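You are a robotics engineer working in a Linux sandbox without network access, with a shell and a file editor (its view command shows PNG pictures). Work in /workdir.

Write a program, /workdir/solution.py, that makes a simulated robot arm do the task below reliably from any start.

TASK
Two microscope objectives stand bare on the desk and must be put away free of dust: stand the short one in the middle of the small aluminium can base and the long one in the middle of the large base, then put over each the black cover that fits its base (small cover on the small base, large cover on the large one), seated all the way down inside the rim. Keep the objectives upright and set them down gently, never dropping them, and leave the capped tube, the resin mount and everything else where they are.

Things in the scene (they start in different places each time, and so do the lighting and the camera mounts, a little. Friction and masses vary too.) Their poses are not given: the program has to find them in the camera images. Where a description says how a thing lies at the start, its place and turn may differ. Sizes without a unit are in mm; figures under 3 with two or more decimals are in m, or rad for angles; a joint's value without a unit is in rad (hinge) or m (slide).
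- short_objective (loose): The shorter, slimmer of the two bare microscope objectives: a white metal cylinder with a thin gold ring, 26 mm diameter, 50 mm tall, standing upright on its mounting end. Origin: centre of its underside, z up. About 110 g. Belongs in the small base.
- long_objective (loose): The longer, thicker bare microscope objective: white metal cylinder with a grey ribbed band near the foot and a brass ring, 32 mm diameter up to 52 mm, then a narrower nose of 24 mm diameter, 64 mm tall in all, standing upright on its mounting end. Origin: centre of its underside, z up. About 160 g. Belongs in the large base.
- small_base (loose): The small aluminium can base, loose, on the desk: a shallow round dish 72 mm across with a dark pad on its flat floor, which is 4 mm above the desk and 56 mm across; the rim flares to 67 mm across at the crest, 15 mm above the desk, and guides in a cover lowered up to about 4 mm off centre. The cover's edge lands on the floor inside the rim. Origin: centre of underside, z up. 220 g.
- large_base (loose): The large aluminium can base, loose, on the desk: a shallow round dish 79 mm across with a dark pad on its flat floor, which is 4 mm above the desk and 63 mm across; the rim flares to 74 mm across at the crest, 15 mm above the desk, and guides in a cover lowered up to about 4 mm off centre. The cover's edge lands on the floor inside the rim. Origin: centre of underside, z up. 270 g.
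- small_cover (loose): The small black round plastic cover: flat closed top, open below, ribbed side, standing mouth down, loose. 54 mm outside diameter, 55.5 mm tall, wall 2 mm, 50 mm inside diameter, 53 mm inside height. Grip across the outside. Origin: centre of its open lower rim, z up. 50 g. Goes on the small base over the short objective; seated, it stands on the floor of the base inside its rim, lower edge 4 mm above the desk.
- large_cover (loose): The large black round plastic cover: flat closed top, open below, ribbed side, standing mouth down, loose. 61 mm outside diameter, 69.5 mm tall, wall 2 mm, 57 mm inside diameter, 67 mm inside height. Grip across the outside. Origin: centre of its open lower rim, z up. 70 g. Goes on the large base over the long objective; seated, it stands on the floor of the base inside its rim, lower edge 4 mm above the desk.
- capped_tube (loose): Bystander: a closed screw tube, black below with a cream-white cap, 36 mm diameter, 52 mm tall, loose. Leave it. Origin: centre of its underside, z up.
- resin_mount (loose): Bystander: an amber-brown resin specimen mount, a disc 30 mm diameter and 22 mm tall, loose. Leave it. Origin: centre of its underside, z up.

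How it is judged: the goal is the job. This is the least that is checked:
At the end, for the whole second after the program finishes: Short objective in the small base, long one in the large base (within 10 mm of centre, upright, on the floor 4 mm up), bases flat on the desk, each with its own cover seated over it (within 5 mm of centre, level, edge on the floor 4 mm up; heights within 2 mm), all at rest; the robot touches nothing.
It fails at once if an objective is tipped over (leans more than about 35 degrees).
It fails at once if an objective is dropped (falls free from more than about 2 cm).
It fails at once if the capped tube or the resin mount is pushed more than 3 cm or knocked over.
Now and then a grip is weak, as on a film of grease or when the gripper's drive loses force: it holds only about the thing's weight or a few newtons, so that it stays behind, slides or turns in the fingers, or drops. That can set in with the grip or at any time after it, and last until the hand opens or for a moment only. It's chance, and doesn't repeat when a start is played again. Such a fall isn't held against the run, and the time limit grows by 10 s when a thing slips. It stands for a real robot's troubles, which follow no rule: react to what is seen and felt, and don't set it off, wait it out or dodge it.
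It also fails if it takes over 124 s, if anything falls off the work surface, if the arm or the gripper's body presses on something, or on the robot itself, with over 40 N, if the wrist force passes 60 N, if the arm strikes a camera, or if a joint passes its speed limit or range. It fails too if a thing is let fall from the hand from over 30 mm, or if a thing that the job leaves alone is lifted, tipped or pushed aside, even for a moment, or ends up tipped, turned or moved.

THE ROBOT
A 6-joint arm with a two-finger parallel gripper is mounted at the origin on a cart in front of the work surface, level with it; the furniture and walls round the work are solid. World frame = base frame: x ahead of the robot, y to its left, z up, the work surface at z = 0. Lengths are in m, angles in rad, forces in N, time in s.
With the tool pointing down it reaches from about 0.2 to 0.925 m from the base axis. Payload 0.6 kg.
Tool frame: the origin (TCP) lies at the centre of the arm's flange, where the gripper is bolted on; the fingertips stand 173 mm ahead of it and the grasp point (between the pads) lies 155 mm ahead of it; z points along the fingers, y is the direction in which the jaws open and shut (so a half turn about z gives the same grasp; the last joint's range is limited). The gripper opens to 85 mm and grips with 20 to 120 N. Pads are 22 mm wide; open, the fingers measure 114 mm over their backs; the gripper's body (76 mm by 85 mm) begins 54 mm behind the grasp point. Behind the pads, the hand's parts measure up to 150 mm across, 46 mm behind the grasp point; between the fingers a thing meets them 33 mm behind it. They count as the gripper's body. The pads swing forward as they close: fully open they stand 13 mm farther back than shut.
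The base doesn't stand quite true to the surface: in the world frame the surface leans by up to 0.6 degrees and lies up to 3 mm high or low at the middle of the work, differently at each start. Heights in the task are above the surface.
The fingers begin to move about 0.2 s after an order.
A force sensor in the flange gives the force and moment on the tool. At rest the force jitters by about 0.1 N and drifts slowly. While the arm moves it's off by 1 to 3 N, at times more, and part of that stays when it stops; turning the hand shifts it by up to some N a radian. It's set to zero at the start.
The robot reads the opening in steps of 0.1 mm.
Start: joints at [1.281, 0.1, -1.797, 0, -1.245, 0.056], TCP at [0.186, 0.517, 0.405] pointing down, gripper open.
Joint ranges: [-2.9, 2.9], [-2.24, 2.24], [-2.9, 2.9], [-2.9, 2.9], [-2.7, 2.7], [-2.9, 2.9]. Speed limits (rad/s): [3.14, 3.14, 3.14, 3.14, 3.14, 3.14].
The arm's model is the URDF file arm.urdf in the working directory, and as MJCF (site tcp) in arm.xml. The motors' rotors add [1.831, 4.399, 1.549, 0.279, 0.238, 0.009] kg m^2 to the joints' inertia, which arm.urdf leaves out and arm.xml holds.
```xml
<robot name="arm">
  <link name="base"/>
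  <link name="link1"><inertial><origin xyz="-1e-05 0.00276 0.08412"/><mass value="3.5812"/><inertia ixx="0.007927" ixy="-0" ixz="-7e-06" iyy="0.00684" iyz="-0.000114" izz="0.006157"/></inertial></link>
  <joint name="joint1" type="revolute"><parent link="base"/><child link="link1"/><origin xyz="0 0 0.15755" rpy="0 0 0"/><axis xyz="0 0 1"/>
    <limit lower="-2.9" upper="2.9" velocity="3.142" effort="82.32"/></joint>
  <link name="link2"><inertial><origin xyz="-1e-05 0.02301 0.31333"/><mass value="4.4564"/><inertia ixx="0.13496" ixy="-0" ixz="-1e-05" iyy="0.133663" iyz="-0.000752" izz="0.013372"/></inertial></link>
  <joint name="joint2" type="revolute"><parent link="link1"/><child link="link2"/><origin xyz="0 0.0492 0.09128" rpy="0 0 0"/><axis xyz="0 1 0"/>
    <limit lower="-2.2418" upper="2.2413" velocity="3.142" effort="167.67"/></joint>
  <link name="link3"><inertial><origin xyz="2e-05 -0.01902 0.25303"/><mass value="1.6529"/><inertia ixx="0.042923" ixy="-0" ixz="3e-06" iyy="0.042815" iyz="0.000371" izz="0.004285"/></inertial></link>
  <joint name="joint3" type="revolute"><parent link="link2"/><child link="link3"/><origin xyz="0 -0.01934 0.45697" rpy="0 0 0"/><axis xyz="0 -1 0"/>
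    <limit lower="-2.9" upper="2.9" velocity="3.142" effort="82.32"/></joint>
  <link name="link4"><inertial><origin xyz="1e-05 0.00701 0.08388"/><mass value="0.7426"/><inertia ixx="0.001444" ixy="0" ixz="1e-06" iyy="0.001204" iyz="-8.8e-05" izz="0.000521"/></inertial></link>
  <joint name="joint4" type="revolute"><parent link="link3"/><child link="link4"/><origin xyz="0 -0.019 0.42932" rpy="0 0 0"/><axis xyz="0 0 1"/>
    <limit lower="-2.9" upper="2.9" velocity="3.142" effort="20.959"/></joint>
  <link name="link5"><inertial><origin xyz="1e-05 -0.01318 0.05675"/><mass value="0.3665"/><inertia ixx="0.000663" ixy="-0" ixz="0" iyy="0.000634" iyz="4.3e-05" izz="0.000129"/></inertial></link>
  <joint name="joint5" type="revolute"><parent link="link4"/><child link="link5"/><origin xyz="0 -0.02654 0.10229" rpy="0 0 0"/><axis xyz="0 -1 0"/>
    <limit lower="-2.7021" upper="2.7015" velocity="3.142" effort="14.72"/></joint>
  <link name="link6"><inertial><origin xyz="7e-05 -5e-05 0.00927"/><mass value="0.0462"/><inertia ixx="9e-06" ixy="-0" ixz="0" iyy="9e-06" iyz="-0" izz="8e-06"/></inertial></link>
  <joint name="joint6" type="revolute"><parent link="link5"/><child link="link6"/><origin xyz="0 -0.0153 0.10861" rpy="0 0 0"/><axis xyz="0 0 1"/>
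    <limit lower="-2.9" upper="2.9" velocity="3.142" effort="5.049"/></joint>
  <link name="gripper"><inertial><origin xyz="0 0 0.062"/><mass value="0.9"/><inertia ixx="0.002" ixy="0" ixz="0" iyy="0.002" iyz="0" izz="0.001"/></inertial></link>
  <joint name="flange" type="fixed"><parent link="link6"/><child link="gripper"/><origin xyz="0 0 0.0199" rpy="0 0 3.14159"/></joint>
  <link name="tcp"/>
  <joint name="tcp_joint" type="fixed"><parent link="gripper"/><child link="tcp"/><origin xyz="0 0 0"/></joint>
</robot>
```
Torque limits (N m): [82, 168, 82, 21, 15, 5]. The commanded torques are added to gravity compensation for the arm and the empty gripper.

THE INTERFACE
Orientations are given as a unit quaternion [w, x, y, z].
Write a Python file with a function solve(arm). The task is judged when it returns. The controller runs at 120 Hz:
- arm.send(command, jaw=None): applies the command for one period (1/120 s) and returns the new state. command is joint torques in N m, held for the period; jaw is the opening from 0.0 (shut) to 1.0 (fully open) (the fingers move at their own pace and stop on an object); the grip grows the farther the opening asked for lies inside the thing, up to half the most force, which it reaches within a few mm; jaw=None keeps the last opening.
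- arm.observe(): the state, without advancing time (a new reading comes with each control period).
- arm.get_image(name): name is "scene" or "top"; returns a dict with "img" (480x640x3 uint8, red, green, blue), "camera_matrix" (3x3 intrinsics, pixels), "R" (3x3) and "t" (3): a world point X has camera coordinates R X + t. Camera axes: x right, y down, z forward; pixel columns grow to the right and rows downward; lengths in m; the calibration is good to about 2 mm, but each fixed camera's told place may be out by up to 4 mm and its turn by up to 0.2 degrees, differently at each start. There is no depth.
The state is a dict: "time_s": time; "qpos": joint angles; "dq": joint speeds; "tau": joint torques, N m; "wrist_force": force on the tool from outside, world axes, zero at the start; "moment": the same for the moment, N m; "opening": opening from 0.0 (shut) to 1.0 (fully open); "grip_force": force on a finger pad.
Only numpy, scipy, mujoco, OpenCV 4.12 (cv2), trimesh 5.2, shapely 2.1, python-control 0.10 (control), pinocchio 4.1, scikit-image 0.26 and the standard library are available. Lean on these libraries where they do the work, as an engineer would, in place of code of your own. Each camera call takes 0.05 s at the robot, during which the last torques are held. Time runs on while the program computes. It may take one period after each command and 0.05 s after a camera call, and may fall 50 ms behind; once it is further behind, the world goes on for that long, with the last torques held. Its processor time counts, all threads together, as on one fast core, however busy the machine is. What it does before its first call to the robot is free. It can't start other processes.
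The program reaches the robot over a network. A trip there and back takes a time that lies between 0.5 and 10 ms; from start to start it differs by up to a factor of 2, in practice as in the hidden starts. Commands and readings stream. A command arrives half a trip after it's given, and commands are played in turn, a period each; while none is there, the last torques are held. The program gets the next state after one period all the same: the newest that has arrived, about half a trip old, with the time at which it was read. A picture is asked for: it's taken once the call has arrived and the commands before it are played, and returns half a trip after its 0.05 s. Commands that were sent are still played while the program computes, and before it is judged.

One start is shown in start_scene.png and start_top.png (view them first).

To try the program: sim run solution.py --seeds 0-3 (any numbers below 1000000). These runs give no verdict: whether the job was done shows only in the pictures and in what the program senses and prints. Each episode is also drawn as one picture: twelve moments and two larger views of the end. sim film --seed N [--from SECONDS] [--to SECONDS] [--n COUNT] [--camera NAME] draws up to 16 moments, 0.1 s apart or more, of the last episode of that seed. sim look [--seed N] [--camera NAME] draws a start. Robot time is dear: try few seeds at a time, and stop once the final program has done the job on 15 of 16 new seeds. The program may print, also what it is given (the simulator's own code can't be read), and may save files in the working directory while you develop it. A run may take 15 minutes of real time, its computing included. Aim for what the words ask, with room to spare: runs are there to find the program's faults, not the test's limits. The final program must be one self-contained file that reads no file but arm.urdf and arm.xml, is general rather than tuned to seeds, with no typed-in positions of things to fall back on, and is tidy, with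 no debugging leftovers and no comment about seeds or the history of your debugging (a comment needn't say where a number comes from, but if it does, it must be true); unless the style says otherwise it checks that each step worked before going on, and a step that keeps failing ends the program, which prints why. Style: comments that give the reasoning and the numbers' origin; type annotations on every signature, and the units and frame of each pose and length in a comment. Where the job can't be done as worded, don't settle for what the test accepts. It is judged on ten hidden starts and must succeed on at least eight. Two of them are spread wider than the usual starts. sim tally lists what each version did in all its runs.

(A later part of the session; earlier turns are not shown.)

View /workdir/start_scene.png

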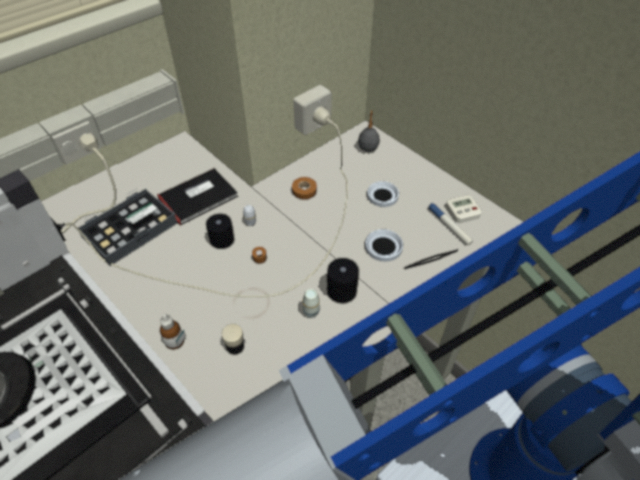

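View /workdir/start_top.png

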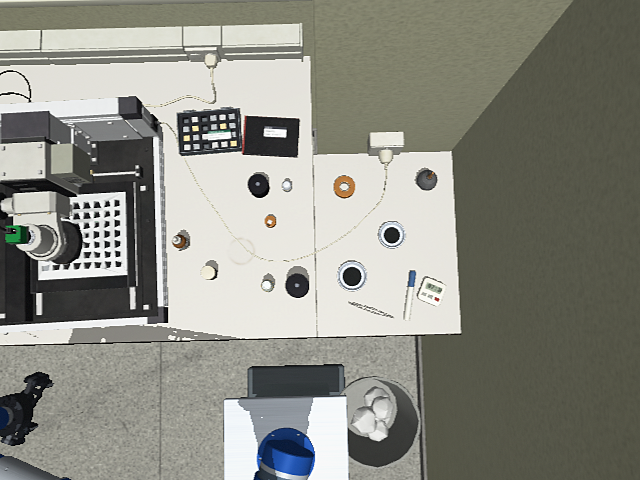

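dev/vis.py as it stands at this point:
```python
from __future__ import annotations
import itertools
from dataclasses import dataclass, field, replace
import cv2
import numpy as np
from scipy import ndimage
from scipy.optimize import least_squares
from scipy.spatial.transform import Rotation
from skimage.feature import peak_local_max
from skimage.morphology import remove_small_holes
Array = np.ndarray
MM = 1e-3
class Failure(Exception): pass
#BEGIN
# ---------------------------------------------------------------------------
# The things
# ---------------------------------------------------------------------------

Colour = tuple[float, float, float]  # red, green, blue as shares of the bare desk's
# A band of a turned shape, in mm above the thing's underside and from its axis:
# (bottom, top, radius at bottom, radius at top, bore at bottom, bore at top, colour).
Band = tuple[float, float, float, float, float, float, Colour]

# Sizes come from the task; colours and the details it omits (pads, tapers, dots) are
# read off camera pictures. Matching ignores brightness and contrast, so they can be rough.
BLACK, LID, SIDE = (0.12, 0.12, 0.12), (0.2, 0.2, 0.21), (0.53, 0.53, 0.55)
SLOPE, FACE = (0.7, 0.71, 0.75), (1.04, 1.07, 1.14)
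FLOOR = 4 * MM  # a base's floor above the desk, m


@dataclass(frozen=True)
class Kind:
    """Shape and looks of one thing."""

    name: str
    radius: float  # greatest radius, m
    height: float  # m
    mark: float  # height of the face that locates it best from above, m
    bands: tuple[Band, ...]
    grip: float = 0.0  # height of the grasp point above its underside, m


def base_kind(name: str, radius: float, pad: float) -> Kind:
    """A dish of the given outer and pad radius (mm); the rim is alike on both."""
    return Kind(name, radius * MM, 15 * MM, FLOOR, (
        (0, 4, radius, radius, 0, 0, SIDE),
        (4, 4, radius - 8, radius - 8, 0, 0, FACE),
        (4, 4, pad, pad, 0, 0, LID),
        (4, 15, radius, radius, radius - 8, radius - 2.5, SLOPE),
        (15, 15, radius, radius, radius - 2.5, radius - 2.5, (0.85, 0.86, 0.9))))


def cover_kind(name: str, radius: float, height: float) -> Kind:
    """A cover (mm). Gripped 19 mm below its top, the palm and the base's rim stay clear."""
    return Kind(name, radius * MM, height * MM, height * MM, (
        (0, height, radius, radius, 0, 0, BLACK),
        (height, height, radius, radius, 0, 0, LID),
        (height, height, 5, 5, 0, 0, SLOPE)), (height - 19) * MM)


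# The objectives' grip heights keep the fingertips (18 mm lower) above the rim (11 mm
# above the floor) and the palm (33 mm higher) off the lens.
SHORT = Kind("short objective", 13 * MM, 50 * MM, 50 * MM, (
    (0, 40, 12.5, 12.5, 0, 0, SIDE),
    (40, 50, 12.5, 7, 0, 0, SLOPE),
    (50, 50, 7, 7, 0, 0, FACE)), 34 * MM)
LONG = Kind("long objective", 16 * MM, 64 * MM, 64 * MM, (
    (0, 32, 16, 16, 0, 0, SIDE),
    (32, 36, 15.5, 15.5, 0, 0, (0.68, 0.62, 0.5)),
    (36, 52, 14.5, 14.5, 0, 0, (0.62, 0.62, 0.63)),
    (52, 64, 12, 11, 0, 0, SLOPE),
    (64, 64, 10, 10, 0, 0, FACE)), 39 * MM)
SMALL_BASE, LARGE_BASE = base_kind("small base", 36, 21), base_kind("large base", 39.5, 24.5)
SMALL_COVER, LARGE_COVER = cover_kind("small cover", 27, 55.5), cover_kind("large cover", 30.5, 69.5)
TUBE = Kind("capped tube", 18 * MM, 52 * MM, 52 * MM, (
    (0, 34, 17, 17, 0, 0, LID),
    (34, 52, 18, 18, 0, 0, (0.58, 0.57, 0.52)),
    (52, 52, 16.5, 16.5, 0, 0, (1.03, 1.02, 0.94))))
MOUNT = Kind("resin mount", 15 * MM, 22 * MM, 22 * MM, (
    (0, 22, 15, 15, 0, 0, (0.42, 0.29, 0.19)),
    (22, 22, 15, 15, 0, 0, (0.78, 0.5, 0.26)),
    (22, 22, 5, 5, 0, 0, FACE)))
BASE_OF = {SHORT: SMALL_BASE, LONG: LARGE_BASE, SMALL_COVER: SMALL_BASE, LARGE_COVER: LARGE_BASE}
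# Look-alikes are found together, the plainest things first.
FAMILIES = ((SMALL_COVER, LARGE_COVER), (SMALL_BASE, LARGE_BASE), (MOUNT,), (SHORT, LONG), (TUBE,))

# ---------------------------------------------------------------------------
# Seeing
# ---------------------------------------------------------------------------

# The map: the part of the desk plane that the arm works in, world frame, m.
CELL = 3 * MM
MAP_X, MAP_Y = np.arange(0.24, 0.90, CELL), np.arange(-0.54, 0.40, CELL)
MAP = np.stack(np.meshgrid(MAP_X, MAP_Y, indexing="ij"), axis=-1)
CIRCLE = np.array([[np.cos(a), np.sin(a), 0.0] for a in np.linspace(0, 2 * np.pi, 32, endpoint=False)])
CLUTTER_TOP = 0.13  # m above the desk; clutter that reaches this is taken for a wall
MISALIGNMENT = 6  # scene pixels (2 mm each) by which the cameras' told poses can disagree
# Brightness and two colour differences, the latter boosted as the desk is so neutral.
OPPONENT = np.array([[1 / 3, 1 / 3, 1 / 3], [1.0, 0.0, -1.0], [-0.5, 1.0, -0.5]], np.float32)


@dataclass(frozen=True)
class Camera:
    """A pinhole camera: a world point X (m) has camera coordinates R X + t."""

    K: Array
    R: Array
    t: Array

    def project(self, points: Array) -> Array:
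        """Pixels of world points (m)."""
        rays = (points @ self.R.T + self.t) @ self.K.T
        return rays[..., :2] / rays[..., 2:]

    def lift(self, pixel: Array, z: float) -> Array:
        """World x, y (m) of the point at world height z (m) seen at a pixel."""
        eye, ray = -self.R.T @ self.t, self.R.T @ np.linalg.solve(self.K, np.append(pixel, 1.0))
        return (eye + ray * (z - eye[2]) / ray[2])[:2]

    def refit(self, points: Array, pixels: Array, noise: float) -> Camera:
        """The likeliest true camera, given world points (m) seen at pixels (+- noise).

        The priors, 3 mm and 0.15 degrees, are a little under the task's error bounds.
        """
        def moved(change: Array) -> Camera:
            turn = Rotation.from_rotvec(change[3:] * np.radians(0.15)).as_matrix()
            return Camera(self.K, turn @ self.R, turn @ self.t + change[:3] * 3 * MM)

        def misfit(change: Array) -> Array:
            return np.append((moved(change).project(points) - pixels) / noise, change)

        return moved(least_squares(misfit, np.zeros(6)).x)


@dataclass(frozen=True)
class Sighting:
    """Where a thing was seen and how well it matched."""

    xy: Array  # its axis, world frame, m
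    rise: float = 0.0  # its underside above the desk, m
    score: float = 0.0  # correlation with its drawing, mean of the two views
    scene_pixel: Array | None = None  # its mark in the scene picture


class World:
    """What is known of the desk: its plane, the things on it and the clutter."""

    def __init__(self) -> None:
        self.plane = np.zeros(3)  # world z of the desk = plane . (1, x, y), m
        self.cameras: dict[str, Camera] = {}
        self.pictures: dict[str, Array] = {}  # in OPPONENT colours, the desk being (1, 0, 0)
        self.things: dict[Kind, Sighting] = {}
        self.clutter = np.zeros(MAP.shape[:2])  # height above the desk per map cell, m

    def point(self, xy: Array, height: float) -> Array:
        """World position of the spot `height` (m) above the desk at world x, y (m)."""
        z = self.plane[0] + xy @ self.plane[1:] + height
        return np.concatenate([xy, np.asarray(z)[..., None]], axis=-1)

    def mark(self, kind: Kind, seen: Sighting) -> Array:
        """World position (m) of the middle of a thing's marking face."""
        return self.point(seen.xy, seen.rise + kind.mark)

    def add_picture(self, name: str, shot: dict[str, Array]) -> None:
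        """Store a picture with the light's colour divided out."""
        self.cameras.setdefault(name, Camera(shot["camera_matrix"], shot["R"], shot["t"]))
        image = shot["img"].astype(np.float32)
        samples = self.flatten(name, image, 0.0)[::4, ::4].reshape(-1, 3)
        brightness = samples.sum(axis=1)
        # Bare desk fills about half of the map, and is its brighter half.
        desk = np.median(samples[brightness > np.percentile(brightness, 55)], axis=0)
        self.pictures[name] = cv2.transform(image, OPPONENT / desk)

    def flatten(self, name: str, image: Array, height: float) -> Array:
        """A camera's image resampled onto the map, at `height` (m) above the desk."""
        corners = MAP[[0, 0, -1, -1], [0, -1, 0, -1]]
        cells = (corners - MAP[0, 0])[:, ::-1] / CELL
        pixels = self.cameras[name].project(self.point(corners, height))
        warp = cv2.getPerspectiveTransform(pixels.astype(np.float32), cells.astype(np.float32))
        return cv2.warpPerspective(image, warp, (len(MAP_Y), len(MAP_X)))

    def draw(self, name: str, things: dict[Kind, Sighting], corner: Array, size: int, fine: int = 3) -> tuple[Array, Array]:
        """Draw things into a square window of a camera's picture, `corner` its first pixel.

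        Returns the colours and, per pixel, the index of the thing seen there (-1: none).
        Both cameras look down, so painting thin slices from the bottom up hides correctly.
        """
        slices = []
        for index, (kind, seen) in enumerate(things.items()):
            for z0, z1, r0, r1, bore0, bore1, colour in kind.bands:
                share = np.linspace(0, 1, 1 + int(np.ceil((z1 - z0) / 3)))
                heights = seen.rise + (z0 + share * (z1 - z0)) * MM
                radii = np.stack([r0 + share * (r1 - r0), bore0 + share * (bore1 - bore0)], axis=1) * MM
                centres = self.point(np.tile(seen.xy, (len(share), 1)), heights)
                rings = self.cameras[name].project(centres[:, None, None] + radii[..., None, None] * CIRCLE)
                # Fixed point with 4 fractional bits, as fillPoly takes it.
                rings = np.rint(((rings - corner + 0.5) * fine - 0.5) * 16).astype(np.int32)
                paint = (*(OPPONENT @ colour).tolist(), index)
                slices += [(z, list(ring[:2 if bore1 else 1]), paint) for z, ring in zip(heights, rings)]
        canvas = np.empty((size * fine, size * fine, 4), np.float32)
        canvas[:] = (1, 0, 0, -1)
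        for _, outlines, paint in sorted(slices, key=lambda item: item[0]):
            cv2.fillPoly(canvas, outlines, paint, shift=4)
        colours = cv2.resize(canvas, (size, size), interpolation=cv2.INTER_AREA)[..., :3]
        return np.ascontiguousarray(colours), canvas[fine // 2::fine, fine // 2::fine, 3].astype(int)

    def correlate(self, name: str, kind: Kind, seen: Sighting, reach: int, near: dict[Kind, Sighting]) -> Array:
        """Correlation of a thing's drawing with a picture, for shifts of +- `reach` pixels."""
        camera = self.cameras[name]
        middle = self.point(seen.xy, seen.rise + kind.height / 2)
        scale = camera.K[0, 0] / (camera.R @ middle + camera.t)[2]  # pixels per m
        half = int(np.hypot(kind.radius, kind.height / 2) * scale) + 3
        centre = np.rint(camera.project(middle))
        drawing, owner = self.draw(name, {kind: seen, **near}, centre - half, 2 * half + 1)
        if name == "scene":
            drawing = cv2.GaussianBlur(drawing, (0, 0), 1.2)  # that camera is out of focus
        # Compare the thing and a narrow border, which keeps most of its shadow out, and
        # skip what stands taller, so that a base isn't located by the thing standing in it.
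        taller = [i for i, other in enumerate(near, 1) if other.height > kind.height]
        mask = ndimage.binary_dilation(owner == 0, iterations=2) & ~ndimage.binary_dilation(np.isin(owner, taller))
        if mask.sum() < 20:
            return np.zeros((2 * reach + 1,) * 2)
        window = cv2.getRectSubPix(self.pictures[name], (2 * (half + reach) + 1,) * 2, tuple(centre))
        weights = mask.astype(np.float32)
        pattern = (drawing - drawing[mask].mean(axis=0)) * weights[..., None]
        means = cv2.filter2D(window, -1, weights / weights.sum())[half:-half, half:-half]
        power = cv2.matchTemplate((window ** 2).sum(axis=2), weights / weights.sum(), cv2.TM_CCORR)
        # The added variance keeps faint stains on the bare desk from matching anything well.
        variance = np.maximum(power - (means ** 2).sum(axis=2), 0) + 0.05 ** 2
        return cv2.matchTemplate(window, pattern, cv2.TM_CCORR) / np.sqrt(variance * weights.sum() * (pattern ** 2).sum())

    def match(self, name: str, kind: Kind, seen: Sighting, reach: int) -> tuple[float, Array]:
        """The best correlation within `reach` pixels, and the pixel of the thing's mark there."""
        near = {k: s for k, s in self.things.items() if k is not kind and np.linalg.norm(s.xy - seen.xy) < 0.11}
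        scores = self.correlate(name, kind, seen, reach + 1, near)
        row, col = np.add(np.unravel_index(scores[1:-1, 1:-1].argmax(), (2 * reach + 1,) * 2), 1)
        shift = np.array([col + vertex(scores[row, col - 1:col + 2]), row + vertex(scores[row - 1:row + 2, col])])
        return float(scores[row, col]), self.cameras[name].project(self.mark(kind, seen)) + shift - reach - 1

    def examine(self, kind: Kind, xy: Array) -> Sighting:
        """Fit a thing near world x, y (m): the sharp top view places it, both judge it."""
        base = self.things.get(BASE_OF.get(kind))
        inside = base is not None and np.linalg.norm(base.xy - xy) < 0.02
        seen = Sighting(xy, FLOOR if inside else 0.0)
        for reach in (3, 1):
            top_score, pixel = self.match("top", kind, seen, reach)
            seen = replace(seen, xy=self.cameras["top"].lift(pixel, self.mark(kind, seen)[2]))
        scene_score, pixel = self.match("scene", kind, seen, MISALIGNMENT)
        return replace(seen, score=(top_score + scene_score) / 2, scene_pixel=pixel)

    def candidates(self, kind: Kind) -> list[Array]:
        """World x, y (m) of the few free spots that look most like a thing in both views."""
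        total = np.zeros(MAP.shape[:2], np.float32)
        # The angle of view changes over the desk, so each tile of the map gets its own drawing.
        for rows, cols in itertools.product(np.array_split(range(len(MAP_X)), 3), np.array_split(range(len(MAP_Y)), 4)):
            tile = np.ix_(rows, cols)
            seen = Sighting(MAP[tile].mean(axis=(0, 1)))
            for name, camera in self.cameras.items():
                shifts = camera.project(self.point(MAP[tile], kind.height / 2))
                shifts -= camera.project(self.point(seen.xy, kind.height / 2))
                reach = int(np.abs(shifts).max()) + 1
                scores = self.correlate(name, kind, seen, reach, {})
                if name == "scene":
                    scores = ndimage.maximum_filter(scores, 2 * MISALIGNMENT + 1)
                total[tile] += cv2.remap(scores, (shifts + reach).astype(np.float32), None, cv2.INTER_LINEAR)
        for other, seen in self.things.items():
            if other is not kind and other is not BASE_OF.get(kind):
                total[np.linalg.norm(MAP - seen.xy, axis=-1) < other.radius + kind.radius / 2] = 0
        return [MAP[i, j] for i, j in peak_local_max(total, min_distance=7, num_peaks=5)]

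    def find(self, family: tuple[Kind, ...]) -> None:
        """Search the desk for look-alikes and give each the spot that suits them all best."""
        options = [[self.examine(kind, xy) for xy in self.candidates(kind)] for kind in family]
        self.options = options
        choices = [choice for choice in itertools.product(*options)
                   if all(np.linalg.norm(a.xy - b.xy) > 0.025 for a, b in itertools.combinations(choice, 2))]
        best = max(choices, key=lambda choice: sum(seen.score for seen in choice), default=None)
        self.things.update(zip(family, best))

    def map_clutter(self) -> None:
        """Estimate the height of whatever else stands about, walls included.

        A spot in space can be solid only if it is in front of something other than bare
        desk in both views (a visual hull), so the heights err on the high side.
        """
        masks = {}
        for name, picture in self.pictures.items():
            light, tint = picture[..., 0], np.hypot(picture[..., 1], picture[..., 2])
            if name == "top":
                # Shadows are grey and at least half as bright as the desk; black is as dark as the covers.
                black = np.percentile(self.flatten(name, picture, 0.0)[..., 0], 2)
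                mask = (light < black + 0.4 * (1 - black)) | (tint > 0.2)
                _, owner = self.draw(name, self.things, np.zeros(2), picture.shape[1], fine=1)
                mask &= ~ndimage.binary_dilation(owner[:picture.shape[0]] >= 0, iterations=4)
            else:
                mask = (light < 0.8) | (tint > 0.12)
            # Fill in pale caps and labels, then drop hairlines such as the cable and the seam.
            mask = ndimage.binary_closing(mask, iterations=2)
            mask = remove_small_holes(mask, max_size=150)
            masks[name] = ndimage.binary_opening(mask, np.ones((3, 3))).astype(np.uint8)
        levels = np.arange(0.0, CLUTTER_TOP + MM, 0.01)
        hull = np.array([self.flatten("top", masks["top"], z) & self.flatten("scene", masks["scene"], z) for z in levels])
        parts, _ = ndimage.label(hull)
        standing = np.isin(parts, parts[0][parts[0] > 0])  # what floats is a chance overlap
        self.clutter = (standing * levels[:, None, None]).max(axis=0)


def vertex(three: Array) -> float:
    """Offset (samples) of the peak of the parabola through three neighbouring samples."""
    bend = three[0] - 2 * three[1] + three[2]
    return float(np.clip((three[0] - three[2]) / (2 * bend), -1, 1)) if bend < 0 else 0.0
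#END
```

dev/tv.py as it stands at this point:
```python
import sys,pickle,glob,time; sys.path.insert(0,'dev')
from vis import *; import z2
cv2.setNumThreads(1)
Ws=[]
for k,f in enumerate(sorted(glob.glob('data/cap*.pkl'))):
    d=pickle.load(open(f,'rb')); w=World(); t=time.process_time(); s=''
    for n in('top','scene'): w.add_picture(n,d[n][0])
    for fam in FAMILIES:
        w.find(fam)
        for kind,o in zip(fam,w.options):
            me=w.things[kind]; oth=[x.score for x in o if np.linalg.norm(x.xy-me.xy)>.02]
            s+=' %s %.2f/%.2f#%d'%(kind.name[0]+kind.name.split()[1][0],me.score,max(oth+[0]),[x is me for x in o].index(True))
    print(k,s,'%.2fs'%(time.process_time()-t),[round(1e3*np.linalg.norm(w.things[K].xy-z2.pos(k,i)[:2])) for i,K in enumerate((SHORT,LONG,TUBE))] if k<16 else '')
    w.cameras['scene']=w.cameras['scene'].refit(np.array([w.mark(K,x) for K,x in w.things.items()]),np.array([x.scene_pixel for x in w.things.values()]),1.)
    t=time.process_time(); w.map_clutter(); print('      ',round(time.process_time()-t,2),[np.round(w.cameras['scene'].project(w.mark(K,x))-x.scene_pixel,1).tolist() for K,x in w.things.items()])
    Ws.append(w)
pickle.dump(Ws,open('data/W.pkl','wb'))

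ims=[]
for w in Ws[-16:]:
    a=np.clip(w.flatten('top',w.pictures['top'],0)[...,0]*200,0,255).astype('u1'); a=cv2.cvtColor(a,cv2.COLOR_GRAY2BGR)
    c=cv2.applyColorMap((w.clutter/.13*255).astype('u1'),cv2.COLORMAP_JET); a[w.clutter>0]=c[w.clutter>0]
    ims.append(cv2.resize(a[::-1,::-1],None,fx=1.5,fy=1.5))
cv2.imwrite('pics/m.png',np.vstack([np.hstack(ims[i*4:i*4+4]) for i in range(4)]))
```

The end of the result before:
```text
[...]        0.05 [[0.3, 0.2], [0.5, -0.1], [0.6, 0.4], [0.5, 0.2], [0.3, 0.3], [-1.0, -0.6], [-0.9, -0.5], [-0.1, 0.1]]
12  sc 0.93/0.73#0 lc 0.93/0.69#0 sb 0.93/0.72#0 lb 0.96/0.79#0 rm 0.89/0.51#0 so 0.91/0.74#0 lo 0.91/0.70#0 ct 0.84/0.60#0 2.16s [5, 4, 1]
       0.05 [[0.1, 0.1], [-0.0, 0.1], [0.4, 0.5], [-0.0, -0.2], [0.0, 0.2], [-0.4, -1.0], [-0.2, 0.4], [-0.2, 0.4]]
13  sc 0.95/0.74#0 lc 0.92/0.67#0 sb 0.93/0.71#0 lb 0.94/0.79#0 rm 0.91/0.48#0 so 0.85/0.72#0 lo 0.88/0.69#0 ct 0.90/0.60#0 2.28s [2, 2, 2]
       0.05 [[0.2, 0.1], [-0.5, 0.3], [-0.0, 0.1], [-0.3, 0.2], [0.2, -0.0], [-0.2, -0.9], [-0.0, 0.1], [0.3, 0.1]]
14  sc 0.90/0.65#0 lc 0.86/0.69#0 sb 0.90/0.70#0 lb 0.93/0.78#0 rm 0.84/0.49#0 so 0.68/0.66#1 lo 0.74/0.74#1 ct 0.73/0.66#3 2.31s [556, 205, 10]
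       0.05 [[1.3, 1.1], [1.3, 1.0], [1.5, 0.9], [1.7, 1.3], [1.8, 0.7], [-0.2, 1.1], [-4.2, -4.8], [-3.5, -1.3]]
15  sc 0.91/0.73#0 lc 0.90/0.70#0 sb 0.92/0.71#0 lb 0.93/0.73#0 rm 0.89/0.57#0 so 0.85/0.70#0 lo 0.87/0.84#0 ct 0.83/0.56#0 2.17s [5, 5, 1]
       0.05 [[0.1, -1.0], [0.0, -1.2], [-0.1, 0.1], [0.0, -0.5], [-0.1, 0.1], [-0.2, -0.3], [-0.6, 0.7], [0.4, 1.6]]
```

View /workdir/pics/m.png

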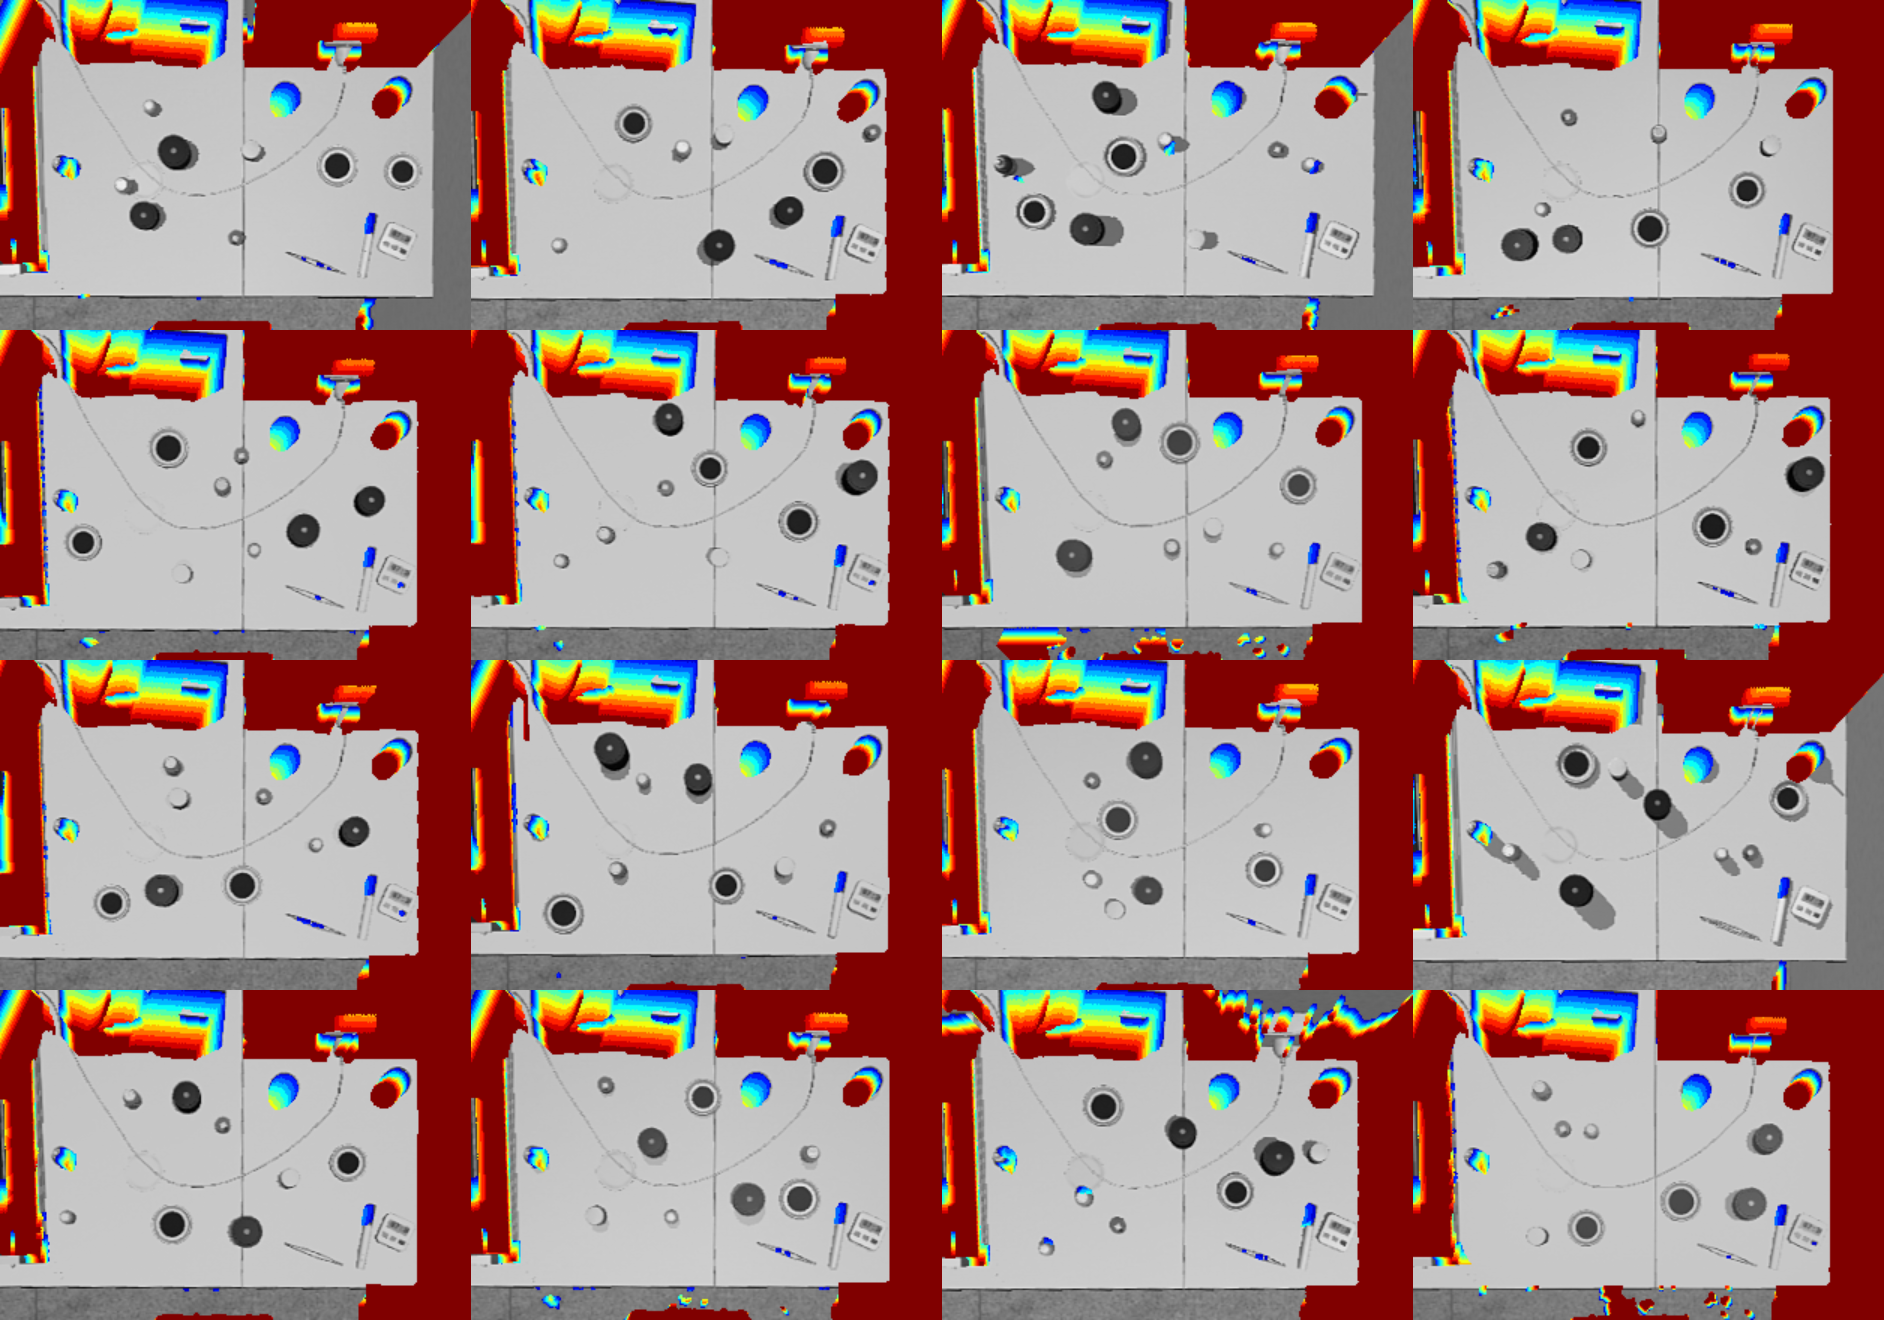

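```bash
cd /workdir; python - <<'E'
s=open('dev/vis.py').read()
s=s.replace("MISALIGNMENT = 6  # scene pixels (2 mm each) by which the cameras' told poses can disagree\n","")
s=s.replace("2 * MISALIGNMENT + 1","2 * self.slack + 1").replace("seen, MISALIGNMENT)","seen, self.slack)")
s=s.replace('''        self.things: dict[Kind, Sighting] = {}
''','''        self.slack = 7  # scene pixels (2 mm each) by which the two cameras may disagree
        self.sun = np.zeros(2)  # world x, y by which a shadow lengthens per unit of height
        self.shade = {"top": 1.0, "scene": 1.0}  # a shadow's brightness, per camera
        self.things: dict[Kind, Sighting] = {}
''')
s=s.replace('''        canvas[:] = (1, 0, 0, -1)
''','''        canvas[:] = (1, 0, 0, -1)
''')
s=s.replace('''                # Fixed point with 4 fractional bits, as fillPoly takes it.
                rings = np.rint(((rings - corner + 0.5) * fine - 0.5) * 16).astype(np.int32)
                paint = (*(OPPONENT @ colour).tolist(), index)
''','''                rings = on_canvas(rings)
                paint = (*(OPPONENT @ colour).tolist(), index)
''').replace("rings = self.cameras[name].project(centres[:, None, None] + radii[..., None, None] * CIRCLE)\n                rings = on_canvas(rings)","rings = on_canvas(centres[:, None, None] + radii[..., None, None] * CIRCLE)")
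s=s.replace('''        slices = []
        for index, (kind, seen) in enumerate(things.items()):
''','''        def on_canvas(points: Array) -> Array:
            """World points (m) as canvas coordinates with 4 fractional bits, as fillPoly takes them."""
            return np.rint(((self.cameras[name].project(points) - corner + 0.5) * fine - 0.5) * 16).astype(np.int32)

        slices = []
        for index, (kind, seen) in enumerate(things.items()):
            shadow = cv2.convexHull(on_canvas(self.shadow(kind, seen, self.sun)))
            slices.append((-1.0, [shadow], (self.shade[name], 0, 0, -1)))
''')
s=s.replace('''    def draw(''','''    def shadow(self, kind: Kind, seen: Sighting, sun: Array) -> Array:
        """World points (m) on the desk whose convex hull is a thing's shadow."""
        rims = np.array([(band[i], band[2 + i]) for band in kind.bands for i in (0, 1)]) * MM
        centres = self.point(seen.xy + (seen.rise + rims[:, :1]) * sun, 0.0)
        return (centres[:, None] + rims[:, 1, None, None] * CIRCLE).reshape(-1, 3)

    def draw(''')
s=s.replace('''    def map_clutter(''','''    def align_scene_camera(self) -> None:
        """Bring the scene camera into line with the top one, on the things found so far."""
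        marks = np.array([self.mark(kind, seen) for kind, seen in self.things.items()])
        pixels = np.array([seen.scene_pixel for seen in self.things.values()])
        self.cameras["scene"] = self.cameras["scene"].refit(marks, pixels, 0.7)
        self.slack = 2

    def find_light(self) -> None:
        """Work out the light's direction and the shadows' depth from the covers' shadows."""
        covers = {kind: self.things[kind] for kind in (SMALL_COVER, LARGE_COVER)}
        near = np.any([np.linalg.norm(MAP - seen.xy, axis=-1) < 0.14 for seen in covers.values()], axis=0)
        light, bare = {}, {}
        for name, picture in self.pictures.items():
            light[name] = self.flatten(name, picture, 0.0)[..., 0][near]
            bare[name] = (self.flatten(name, self.hidden(name), 0.0)[near] == 0) & (light[name] > 0.4)

        def shaded(sun: Array) -> Array:
            canvas = np.zeros(near.shape, np.uint8)
            for kind, seen in covers.items():
                ends = (seen.xy + np.outer([0, kind.height], sun) - MAP[0, 0])[:, ::-1] / CELL
                cv2.line(canvas, *np.rint(ends).astype(int).tolist(), 1, round(2 * kind.radius / CELL))
            return canvas[near] > 0

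        # A cell counts for a shadow where it's over 12 % darker than the desk, else against.
        votes = sum(np.clip(0.88 - light[name], -0.12, 0.12) * bare[name] for name in light)
        steps = np.arange(-1.5, 1.51, 0.1)
        self.sun = max(np.array(list(itertools.product(steps, steps))), key=lambda sun: votes[shaded(sun)].sum())
        for name in light:
            samples = light[name][shaded(self.sun) & bare[name]]
            self.shade[name] = float(np.median(samples)) if len(samples) > 10 else 1.0

    def hidden(self, name: str) -> Array:
        """Mask of the pixels of a camera's picture that the known things take up, with a border."""
        rows, cols = self.pictures[name].shape[:2]
        _, owner = self.draw(name, self.things, np.zeros(2), cols, fine=1)
        return ndimage.binary_dilation(owner[:rows] >= 0, iterations=2).astype(np.uint8)

    def map_clutter(''')
s=s.replace('''                _, owner = self.draw(name, self.things, np.zeros(2), picture.shape[1], fine=1)
                mask &= ~ndimage.binary_dilation(owner[:picture.shape[0]] >= 0, iterations=4)
''','''                # A well-lit wall passes for a shadow but for its breadth (31 pixels are 80 mm).
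                mask |= cv2.morphologyEx((light < 0.8).astype(np.uint8), cv2.MORPH_OPEN, np.ones((31, 31))) > 0
                mask &= ~ndimage.binary_dilation(self.hidden(name), iterations=2)
''')
open('dev/vis.py','w').write(s)
t=open('dev/tv.py').read()
t=t.replace("        w.find(fam)\n","        w.find(fam)\n        if fam==FAMILIES[1]: w.align_scene_camera(); w.find_light()\n")
t=t.replace("    w.cameras['scene']=w.cameras['scene'].refit(np.array([w.mark(K,x) for K,x in w.things.items()]),np.array([x.scene_pixel for x in w.things.values()]),1.)\n","").replace("round(time.process_time()-t,2),","w.sun.round(1),np.round(list(w.shade.values()),2),")
open('dev/tv.py','w').write(t)
E
OMP_NUM_THREADS=1 OPENBLAS_NUM_THREADS=1 python dev/tv.py
```

```text
0  sc 0.90/0.70#0 lc 0.91/0.73#0 sb 0.94/0.73#0 lb 0.94/0.81#0 rm 0.89/0.51#0 so 0.90/0.72#0 lo 0.89/0.74#0 ct 0.92/0.62#0 2.45s [6, 4, 1]
       [ 0.  -0.2] [0.49 0.67] [[-0.2, 0.2], [0.1, 0.2], [-0.0, -0.4], [-0.2, -0.2], [-0.5, 0.1], [-0.3, 0.1], [-0.7, 0.4], [-0.2, 0.2]]
1  sc 0.90/0.81#0 lc 0.91/0.74#0 sb 0.93/0.71#0 lb 0.94/0.77#0 rm 0.92/0.45#0 so 0.89/0.70#0 lo 0.91/0.69#0 ct 0.89/0.63#0 2.45s [4, 4, 1]
       [-0.2  0.2] [0.6  0.77] [[0.2, 0.1], [-0.1, 0.3], [-0.4, -0.0], [0.3, -0.2], [0.2, -0.8], [-0.8, 0.1], [-0.4, -0.8], [-0.3, -1.5]]
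2  sc 0.90/0.62#0 lc 0.89/0.66#0 sb 0.88/0.70#0 lb 0.89/0.74#0 rm 0.89/0.50#0 so 0.83/0.73#0 lo 0.86/0.79#0 ct 0.87/0.57#0 2.40s [4, 3, 1]
       [ 0.  -0.6] [0.54 0.51] [[0.2, 0.0], [-0.0, -0.3], [-0.1, 0.2], [-0.0, -0.2], [0.4, -0.9], [0.1, -2.0], [-0.9, -0.4], [0.6, -0.7]]
3  sc 0.93/0.74#0 lc 0.92/0.65#0 sb 0.95/0.72#0 lb 0.94/0.79#0 rm 0.91/0.53#0 so 0.90/0.68#0 lo 0.85/0.68#0 ct 0.91/0.59#0 2.17s [4, 4, 3]
       [0. 0.] [1. 1.] [[0.2, -0.2], [0.1, -0.3], [-0.1, 0.3], [0.1, 0.1], [-0.2, 0.9], [0.1, -1.4], [-0.0, 0.9], [-0.3, 0.6]]
4  sc 0.95/0.72#0 lc 0.94/0.69#0 sb 0.94/0.72#0 lb 0.94/0.79#0 rm 0.87/0.56#0 so 0.85/0.69#0 lo 0.88/0.83#0 ct 0.82/0.58#0 2.29s [1, 3, 1]
       [ 0.  -0.1] [1. 1.] [[0.2, 0.5], [0.1, 0.4], [-0.3, -0.2], [0.2, -0.4], [0.5, 0.1], [-0.1, -0.1], [-0.0, 0.5], [-0.2, 0.3]]
5  sc 0.91/0.70#0 lc 0.90/0.65#0 sb 0.94/0.74#0 lb 0.93/0.76#0 rm 0.91/0.49#0 so 0.88/0.67#0 lo 0.89/0.67#0 ct 0.76/0.56#0 2.29s [5, 4, 2]
       [0.1 0.2] [0.87 0.75] [[0.1, 0.2], [0.2, -0.1], [-0.0, 0.0], [0.0, 0.0], [-0.3, 0.1], [-1.1, 0.6], [-0.8, 0.9], [-0.6, 1.0]]
6  sc 0.93/0.76#0 lc 0.93/0.74#0 sb 0.91/0.72#0 lb 0.92/0.78#0 rm 0.92/0.53#0 so 0.89/0.66#0 lo 0.90/0.68#0 ct 0.87/0.62#0 2.31s [2, 2, 1]
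       [-0.2  0. ] [0.78 0.76] [[0.2, -0.1], [0.1, 0.2], [-0.1, -0.1], [0.0, 0.1], [0.1, 0.0], [-0.2, -0.3], [-0.3, 1.0], [-0.2, 0.5]]
7  sc 0.94/0.74#0 lc 0.87/0.67#0 sb 0.92/0.70#0 lb 0.93/0.78#0 rm 0.90/0.57#0 so 0.92/0.69#0 lo 0.88/0.72#0 ct 0.87/0.57#0 2.32s [4, 6, 1]
       [-0.1  0. ] [1. 1.] [[0.1, 0.1], [-0.2, -0.5], [-0.1, 0.5], [-0.1, -0.4], [-0.2, -0.5], [-0.0, -0.4], [-0.1, 0.4], [0.4, -0.1]]
8  sc 0.94/0.71#0 lc 0.92/0.67#0 sb 0.94/0.72#0 lb 0.94/0.78#0 rm 0.91/0.57#0 so 0.87/0.66#0 lo 0.89/0.84#0 ct 0.86/0.58#0 2.21s [3, 4, 1]
       [ 0.1 -0.1] [1. 1.] [[0.0, 0.1], [0.1, -0.1], [-0.1, 0.1], [0.1, 0.1], [0.1, 0.1], [0.2, -0.6], [-0.2, 0.1], [-0.0, 0.2]]
9  sc 0.92/0.73#0 lc 0.91/0.71#0 sb 0.92/0.69#0 lb 0.94/0.77#0 rm 0.91/0.51#0 so 0.92/0.76#0 lo 0.90/0.85#0 ct 0.91/0.65#0 2.32s [6, 3, 3]
       [-0.3  0. ] [0.65 0.67] [[0.1, -0.0], [0.2, -0.4], [-0.3, 0.3], [-0.2, -0.2], [-0.1, 0.4], [-0.2, -0.2], [-0.8, 0.4], [-0.4, 0.8]]
10  sc 0.91/0.71#0 lc 0.92/0.71#0 sb 0.92/0.70#0 lb 0.94/0.78#0 rm 0.91/0.48#0 so 0.83/0.61#0 lo 0.85/0.68#0 ct 0.81/0.61#0 2.30s [4, 2, 1]
       [0.1 0.2] [0.95 0.72] [[-0.3, 0.3], [0.2, -0.1], [-0.0, -0.2], [0.1, 0.1], [0.3, 0.1], [0.1, -0.8], [-0.2, 0.1], [0.0, 0.1]]
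11  sc 0.92/0.62#0 lc 0.92/0.65#0 sb 0.86/0.69#0 lb 0.88/0.75#0 rm 0.91/0.52#0 so 0.79/0.74#0 lo 0.81/0.75#0 ct 0.94/0.64#0 2.31s [3, 5, 1]
       [-0.7 -0.6] [0.64 0.6 ] [[-0.1, 0.0], [-0.0, -0.3], [0.2, 0.3], [0.0, -0.0], [-0.1, 0.2], [-1.8, -0.7], [-1.4, -0.3], [-0.7, -0.1]]
12  sc 0.93/0.73#0 lc 0.93/0.69#0 sb 0.93/0.72#0 lb 0.96/0.79#0 rm 0.90/0.51#0 so 0.91/0.72#0 lo 0.91/0.69#0 ct 0.84/0.58#0 2.43s [5, 4, 1]
       [0.  0.1] [1. 1.] [[-0.0, 0.0], [-0.2, -0.0], [0.3, 0.5], [-0.2, -0.3], [-0.1, 0.1], [-0.6, -1.1], [-0.4, 0.4], [-0.2, 0.3]]
13  sc 0.95/0.74#0 lc 0.92/0.67#0 sb 0.93/0.71#0 lb 0.94/0.79#0 rm 0.91/0.47#0 so 0.86/0.65#0 lo 0.89/0.64#0 ct 0.90/0.58#0 2.35s [2, 2, 2]
       [0.1 0.1] [1.   0.84] [[0.3, -0.1], [-0.4, 0.1], [0.1, -0.1], [-0.2, 0.0], [0.3, -0.2], [-0.2, -1.0], [-0.1, 0.1], [0.1, 0.0]]
14  sc 0.90/0.65#0 lc 0.86/0.69#0 sb 0.90/0.70#0 lb 0.93/0.78#0 rm 0.88/0.53#0 so 0.84/0.73#0 lo 0.86/0.65#0 ct 0.93/0.64#0 2.32s [5, 4, 2]
       [0.3 0.2] [0.6  0.68] [[-0.1, 0.0], [0.0, -0.0], [0.2, -0.1], [0.0, 0.2], [0.4, -0.1], [0.5, -0.7], [0.4, 0.2], [0.2, 0.0]]
15  sc 0.91/0.73#0 lc 0.90/0.70#0 sb 0.92/0.71#0 lb 0.93/0.73#0 rm 0.90/0.57#0 so 0.87/0.76#0 lo 0.90/0.85#0 ct 0.84/0.58#1 2.29s [4, 5, 1]
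       [0.  0.2] [0.74 0.66] [[-0.0, -0.6], [-0.1, -0.7], [-0.1, 0.9], [-0.0, 0.1], [-0.4, 1.1], [-0.4, 0.6], [-1.0, 1.9], [-0.1, 3.0]]
```

```bash
cd /workdir; python - <<'E'
t=open('dev/tv.py').read()
t=t.replace("""oth=[x.score for x in o if np.linalg.norm(x.xy-me.xy)>.02]""","""oth=[(x.score,x.xy.round(2).tolist()) for x in o if min(np.linalg.norm(x.xy-w.things[q].xy) for q in fam)>.02]""")
t=t.replace("""s+=' %s %.2f/%.2f#%d'%(kind.name[0]+kind.name.split()[1][0],me.score,max(oth+[0]),[x is me for x in o].index(True))""","""s+=' %s %.2f/%.2f%s'%(kind.name[0]+kind.name.split()[1][0],me.score,*max(oth+[(0,0)])) if kind in(SHORT,LONG,TUBE) else ''
        if fam[0] is SHORT: s+=' swap %.2f'%(sum(w.things[a].score-w.examine(a,w.things[b].xy).score for a,b in(fam,fam[::-1])))""")
t=t.replace("; print('      '","; 0 and print('      '")
open('dev/tv.py','w').write(t)
E
OMP_NUM_THREADS=1 OPENBLAS_NUM_THREADS=1 python dev/tv.py
```

```text
0  so 0.90/0.64[0.59, -0.1] lo 0.89/0.64[0.59, -0.1] swap 0.58 ct 0.92/0.62[0.85, 0.37] 2.11s [6, 4, 1]
1  so 0.89/0.70[0.62, -0.11] lo 0.91/0.69[0.62, -0.1] swap 0.56 ct 0.89/0.63[0.73, -0.41] 2.11s [4, 4, 1]
2  so 0.83/0.67[0.47, 0.23] lo 0.86/0.79[0.73, 0.07] swap 1.01 ct 0.87/0.57[0.85, 0.38] 2.14s [4, 3, 1]
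3  so 0.90/0.68[0.6, -0.31] lo 0.85/0.64[0.6, -0.31] swap 0.55 ct 0.91/0.59[0.85, 0.37] 2.06s [4, 4, 3]
4  so 0.85/0.69[0.47, 0.25] lo 0.88/0.83[0.57, -0.36] swap 0.97 ct 0.82/0.58[0.45, -0.35] 2.08s [1, 3, 1]
5  so 0.88/0.67[0.61, -0.08] lo 0.89/0.67[0.56, 0.27] swap 0.57 ct 0.76/0.56[0.85, 0.37] 2.06s [5, 4, 2]
6  so 0.89/0.66[0.5, -0.13] lo 0.90/0.68[0.56, 0.27] swap 0.56 ct 0.87/0.62[0.85, 0.38] 2.12s [2, 2, 1]
7  so 0.92/0.69[0.65, 0.05] lo 0.88/0.66[0.56, 0.27] swap 0.54 ct 0.87/0.57[0.46, -0.35] 2.21s [4, 6, 1]
8  so 0.87/0.60[0.61, 0.04] lo 0.89/0.84[0.57, -0.33] swap 1.08 ct 0.86/0.58[0.85, 0.37] 2.06s [3, 4, 1]
9  so 0.92/0.71[0.48, -0.22] lo 0.90/0.85[0.69, -0.05] swap 0.62 ct 0.91/0.65[0.85, 0.38] 2.19s [6, 3, 3]
10  so 0.83/0.59[0.84, 0.38] lo 0.85/0.62[0.84, 0.38] swap 0.23 ct 0.81/0.61[0.85, 0.37] 2.16s [4, 2, 1]
11  so 0.79/0.72[0.67, -0.01] lo 0.81/0.75[0.7, 0.09] swap 0.73 ct 0.94/0.64[0.84, 0.37] 2.11s [3, 5, 1]
12  so 0.91/0.62[0.51, -0.17] lo 0.91/0.69[0.56, 0.27] swap 1.05 ct 0.84/0.58[0.46, -0.35] 2.17s [5, 4, 1]
13  so 0.86/0.58[0.44, 0.14] lo 0.89/0.63[0.56, 0.27] swap 0.36 ct 0.90/0.58[0.85, 0.37] 2.19s [2, 2, 2]
14  so 0.84/0.73[0.56, -0.34] lo 0.86/0.65[0.57, -0.34] swap 0.79 ct 0.93/0.64[0.85, 0.37] 2.25s [5, 4, 2]
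15  so 0.87/0.54[0.73, -0.41] lo 0.90/0.85[0.6, -0.34] swap 0.63 ct 0.84/0.58[0.45, -0.35] 2.22s [4, 5, 1]
```

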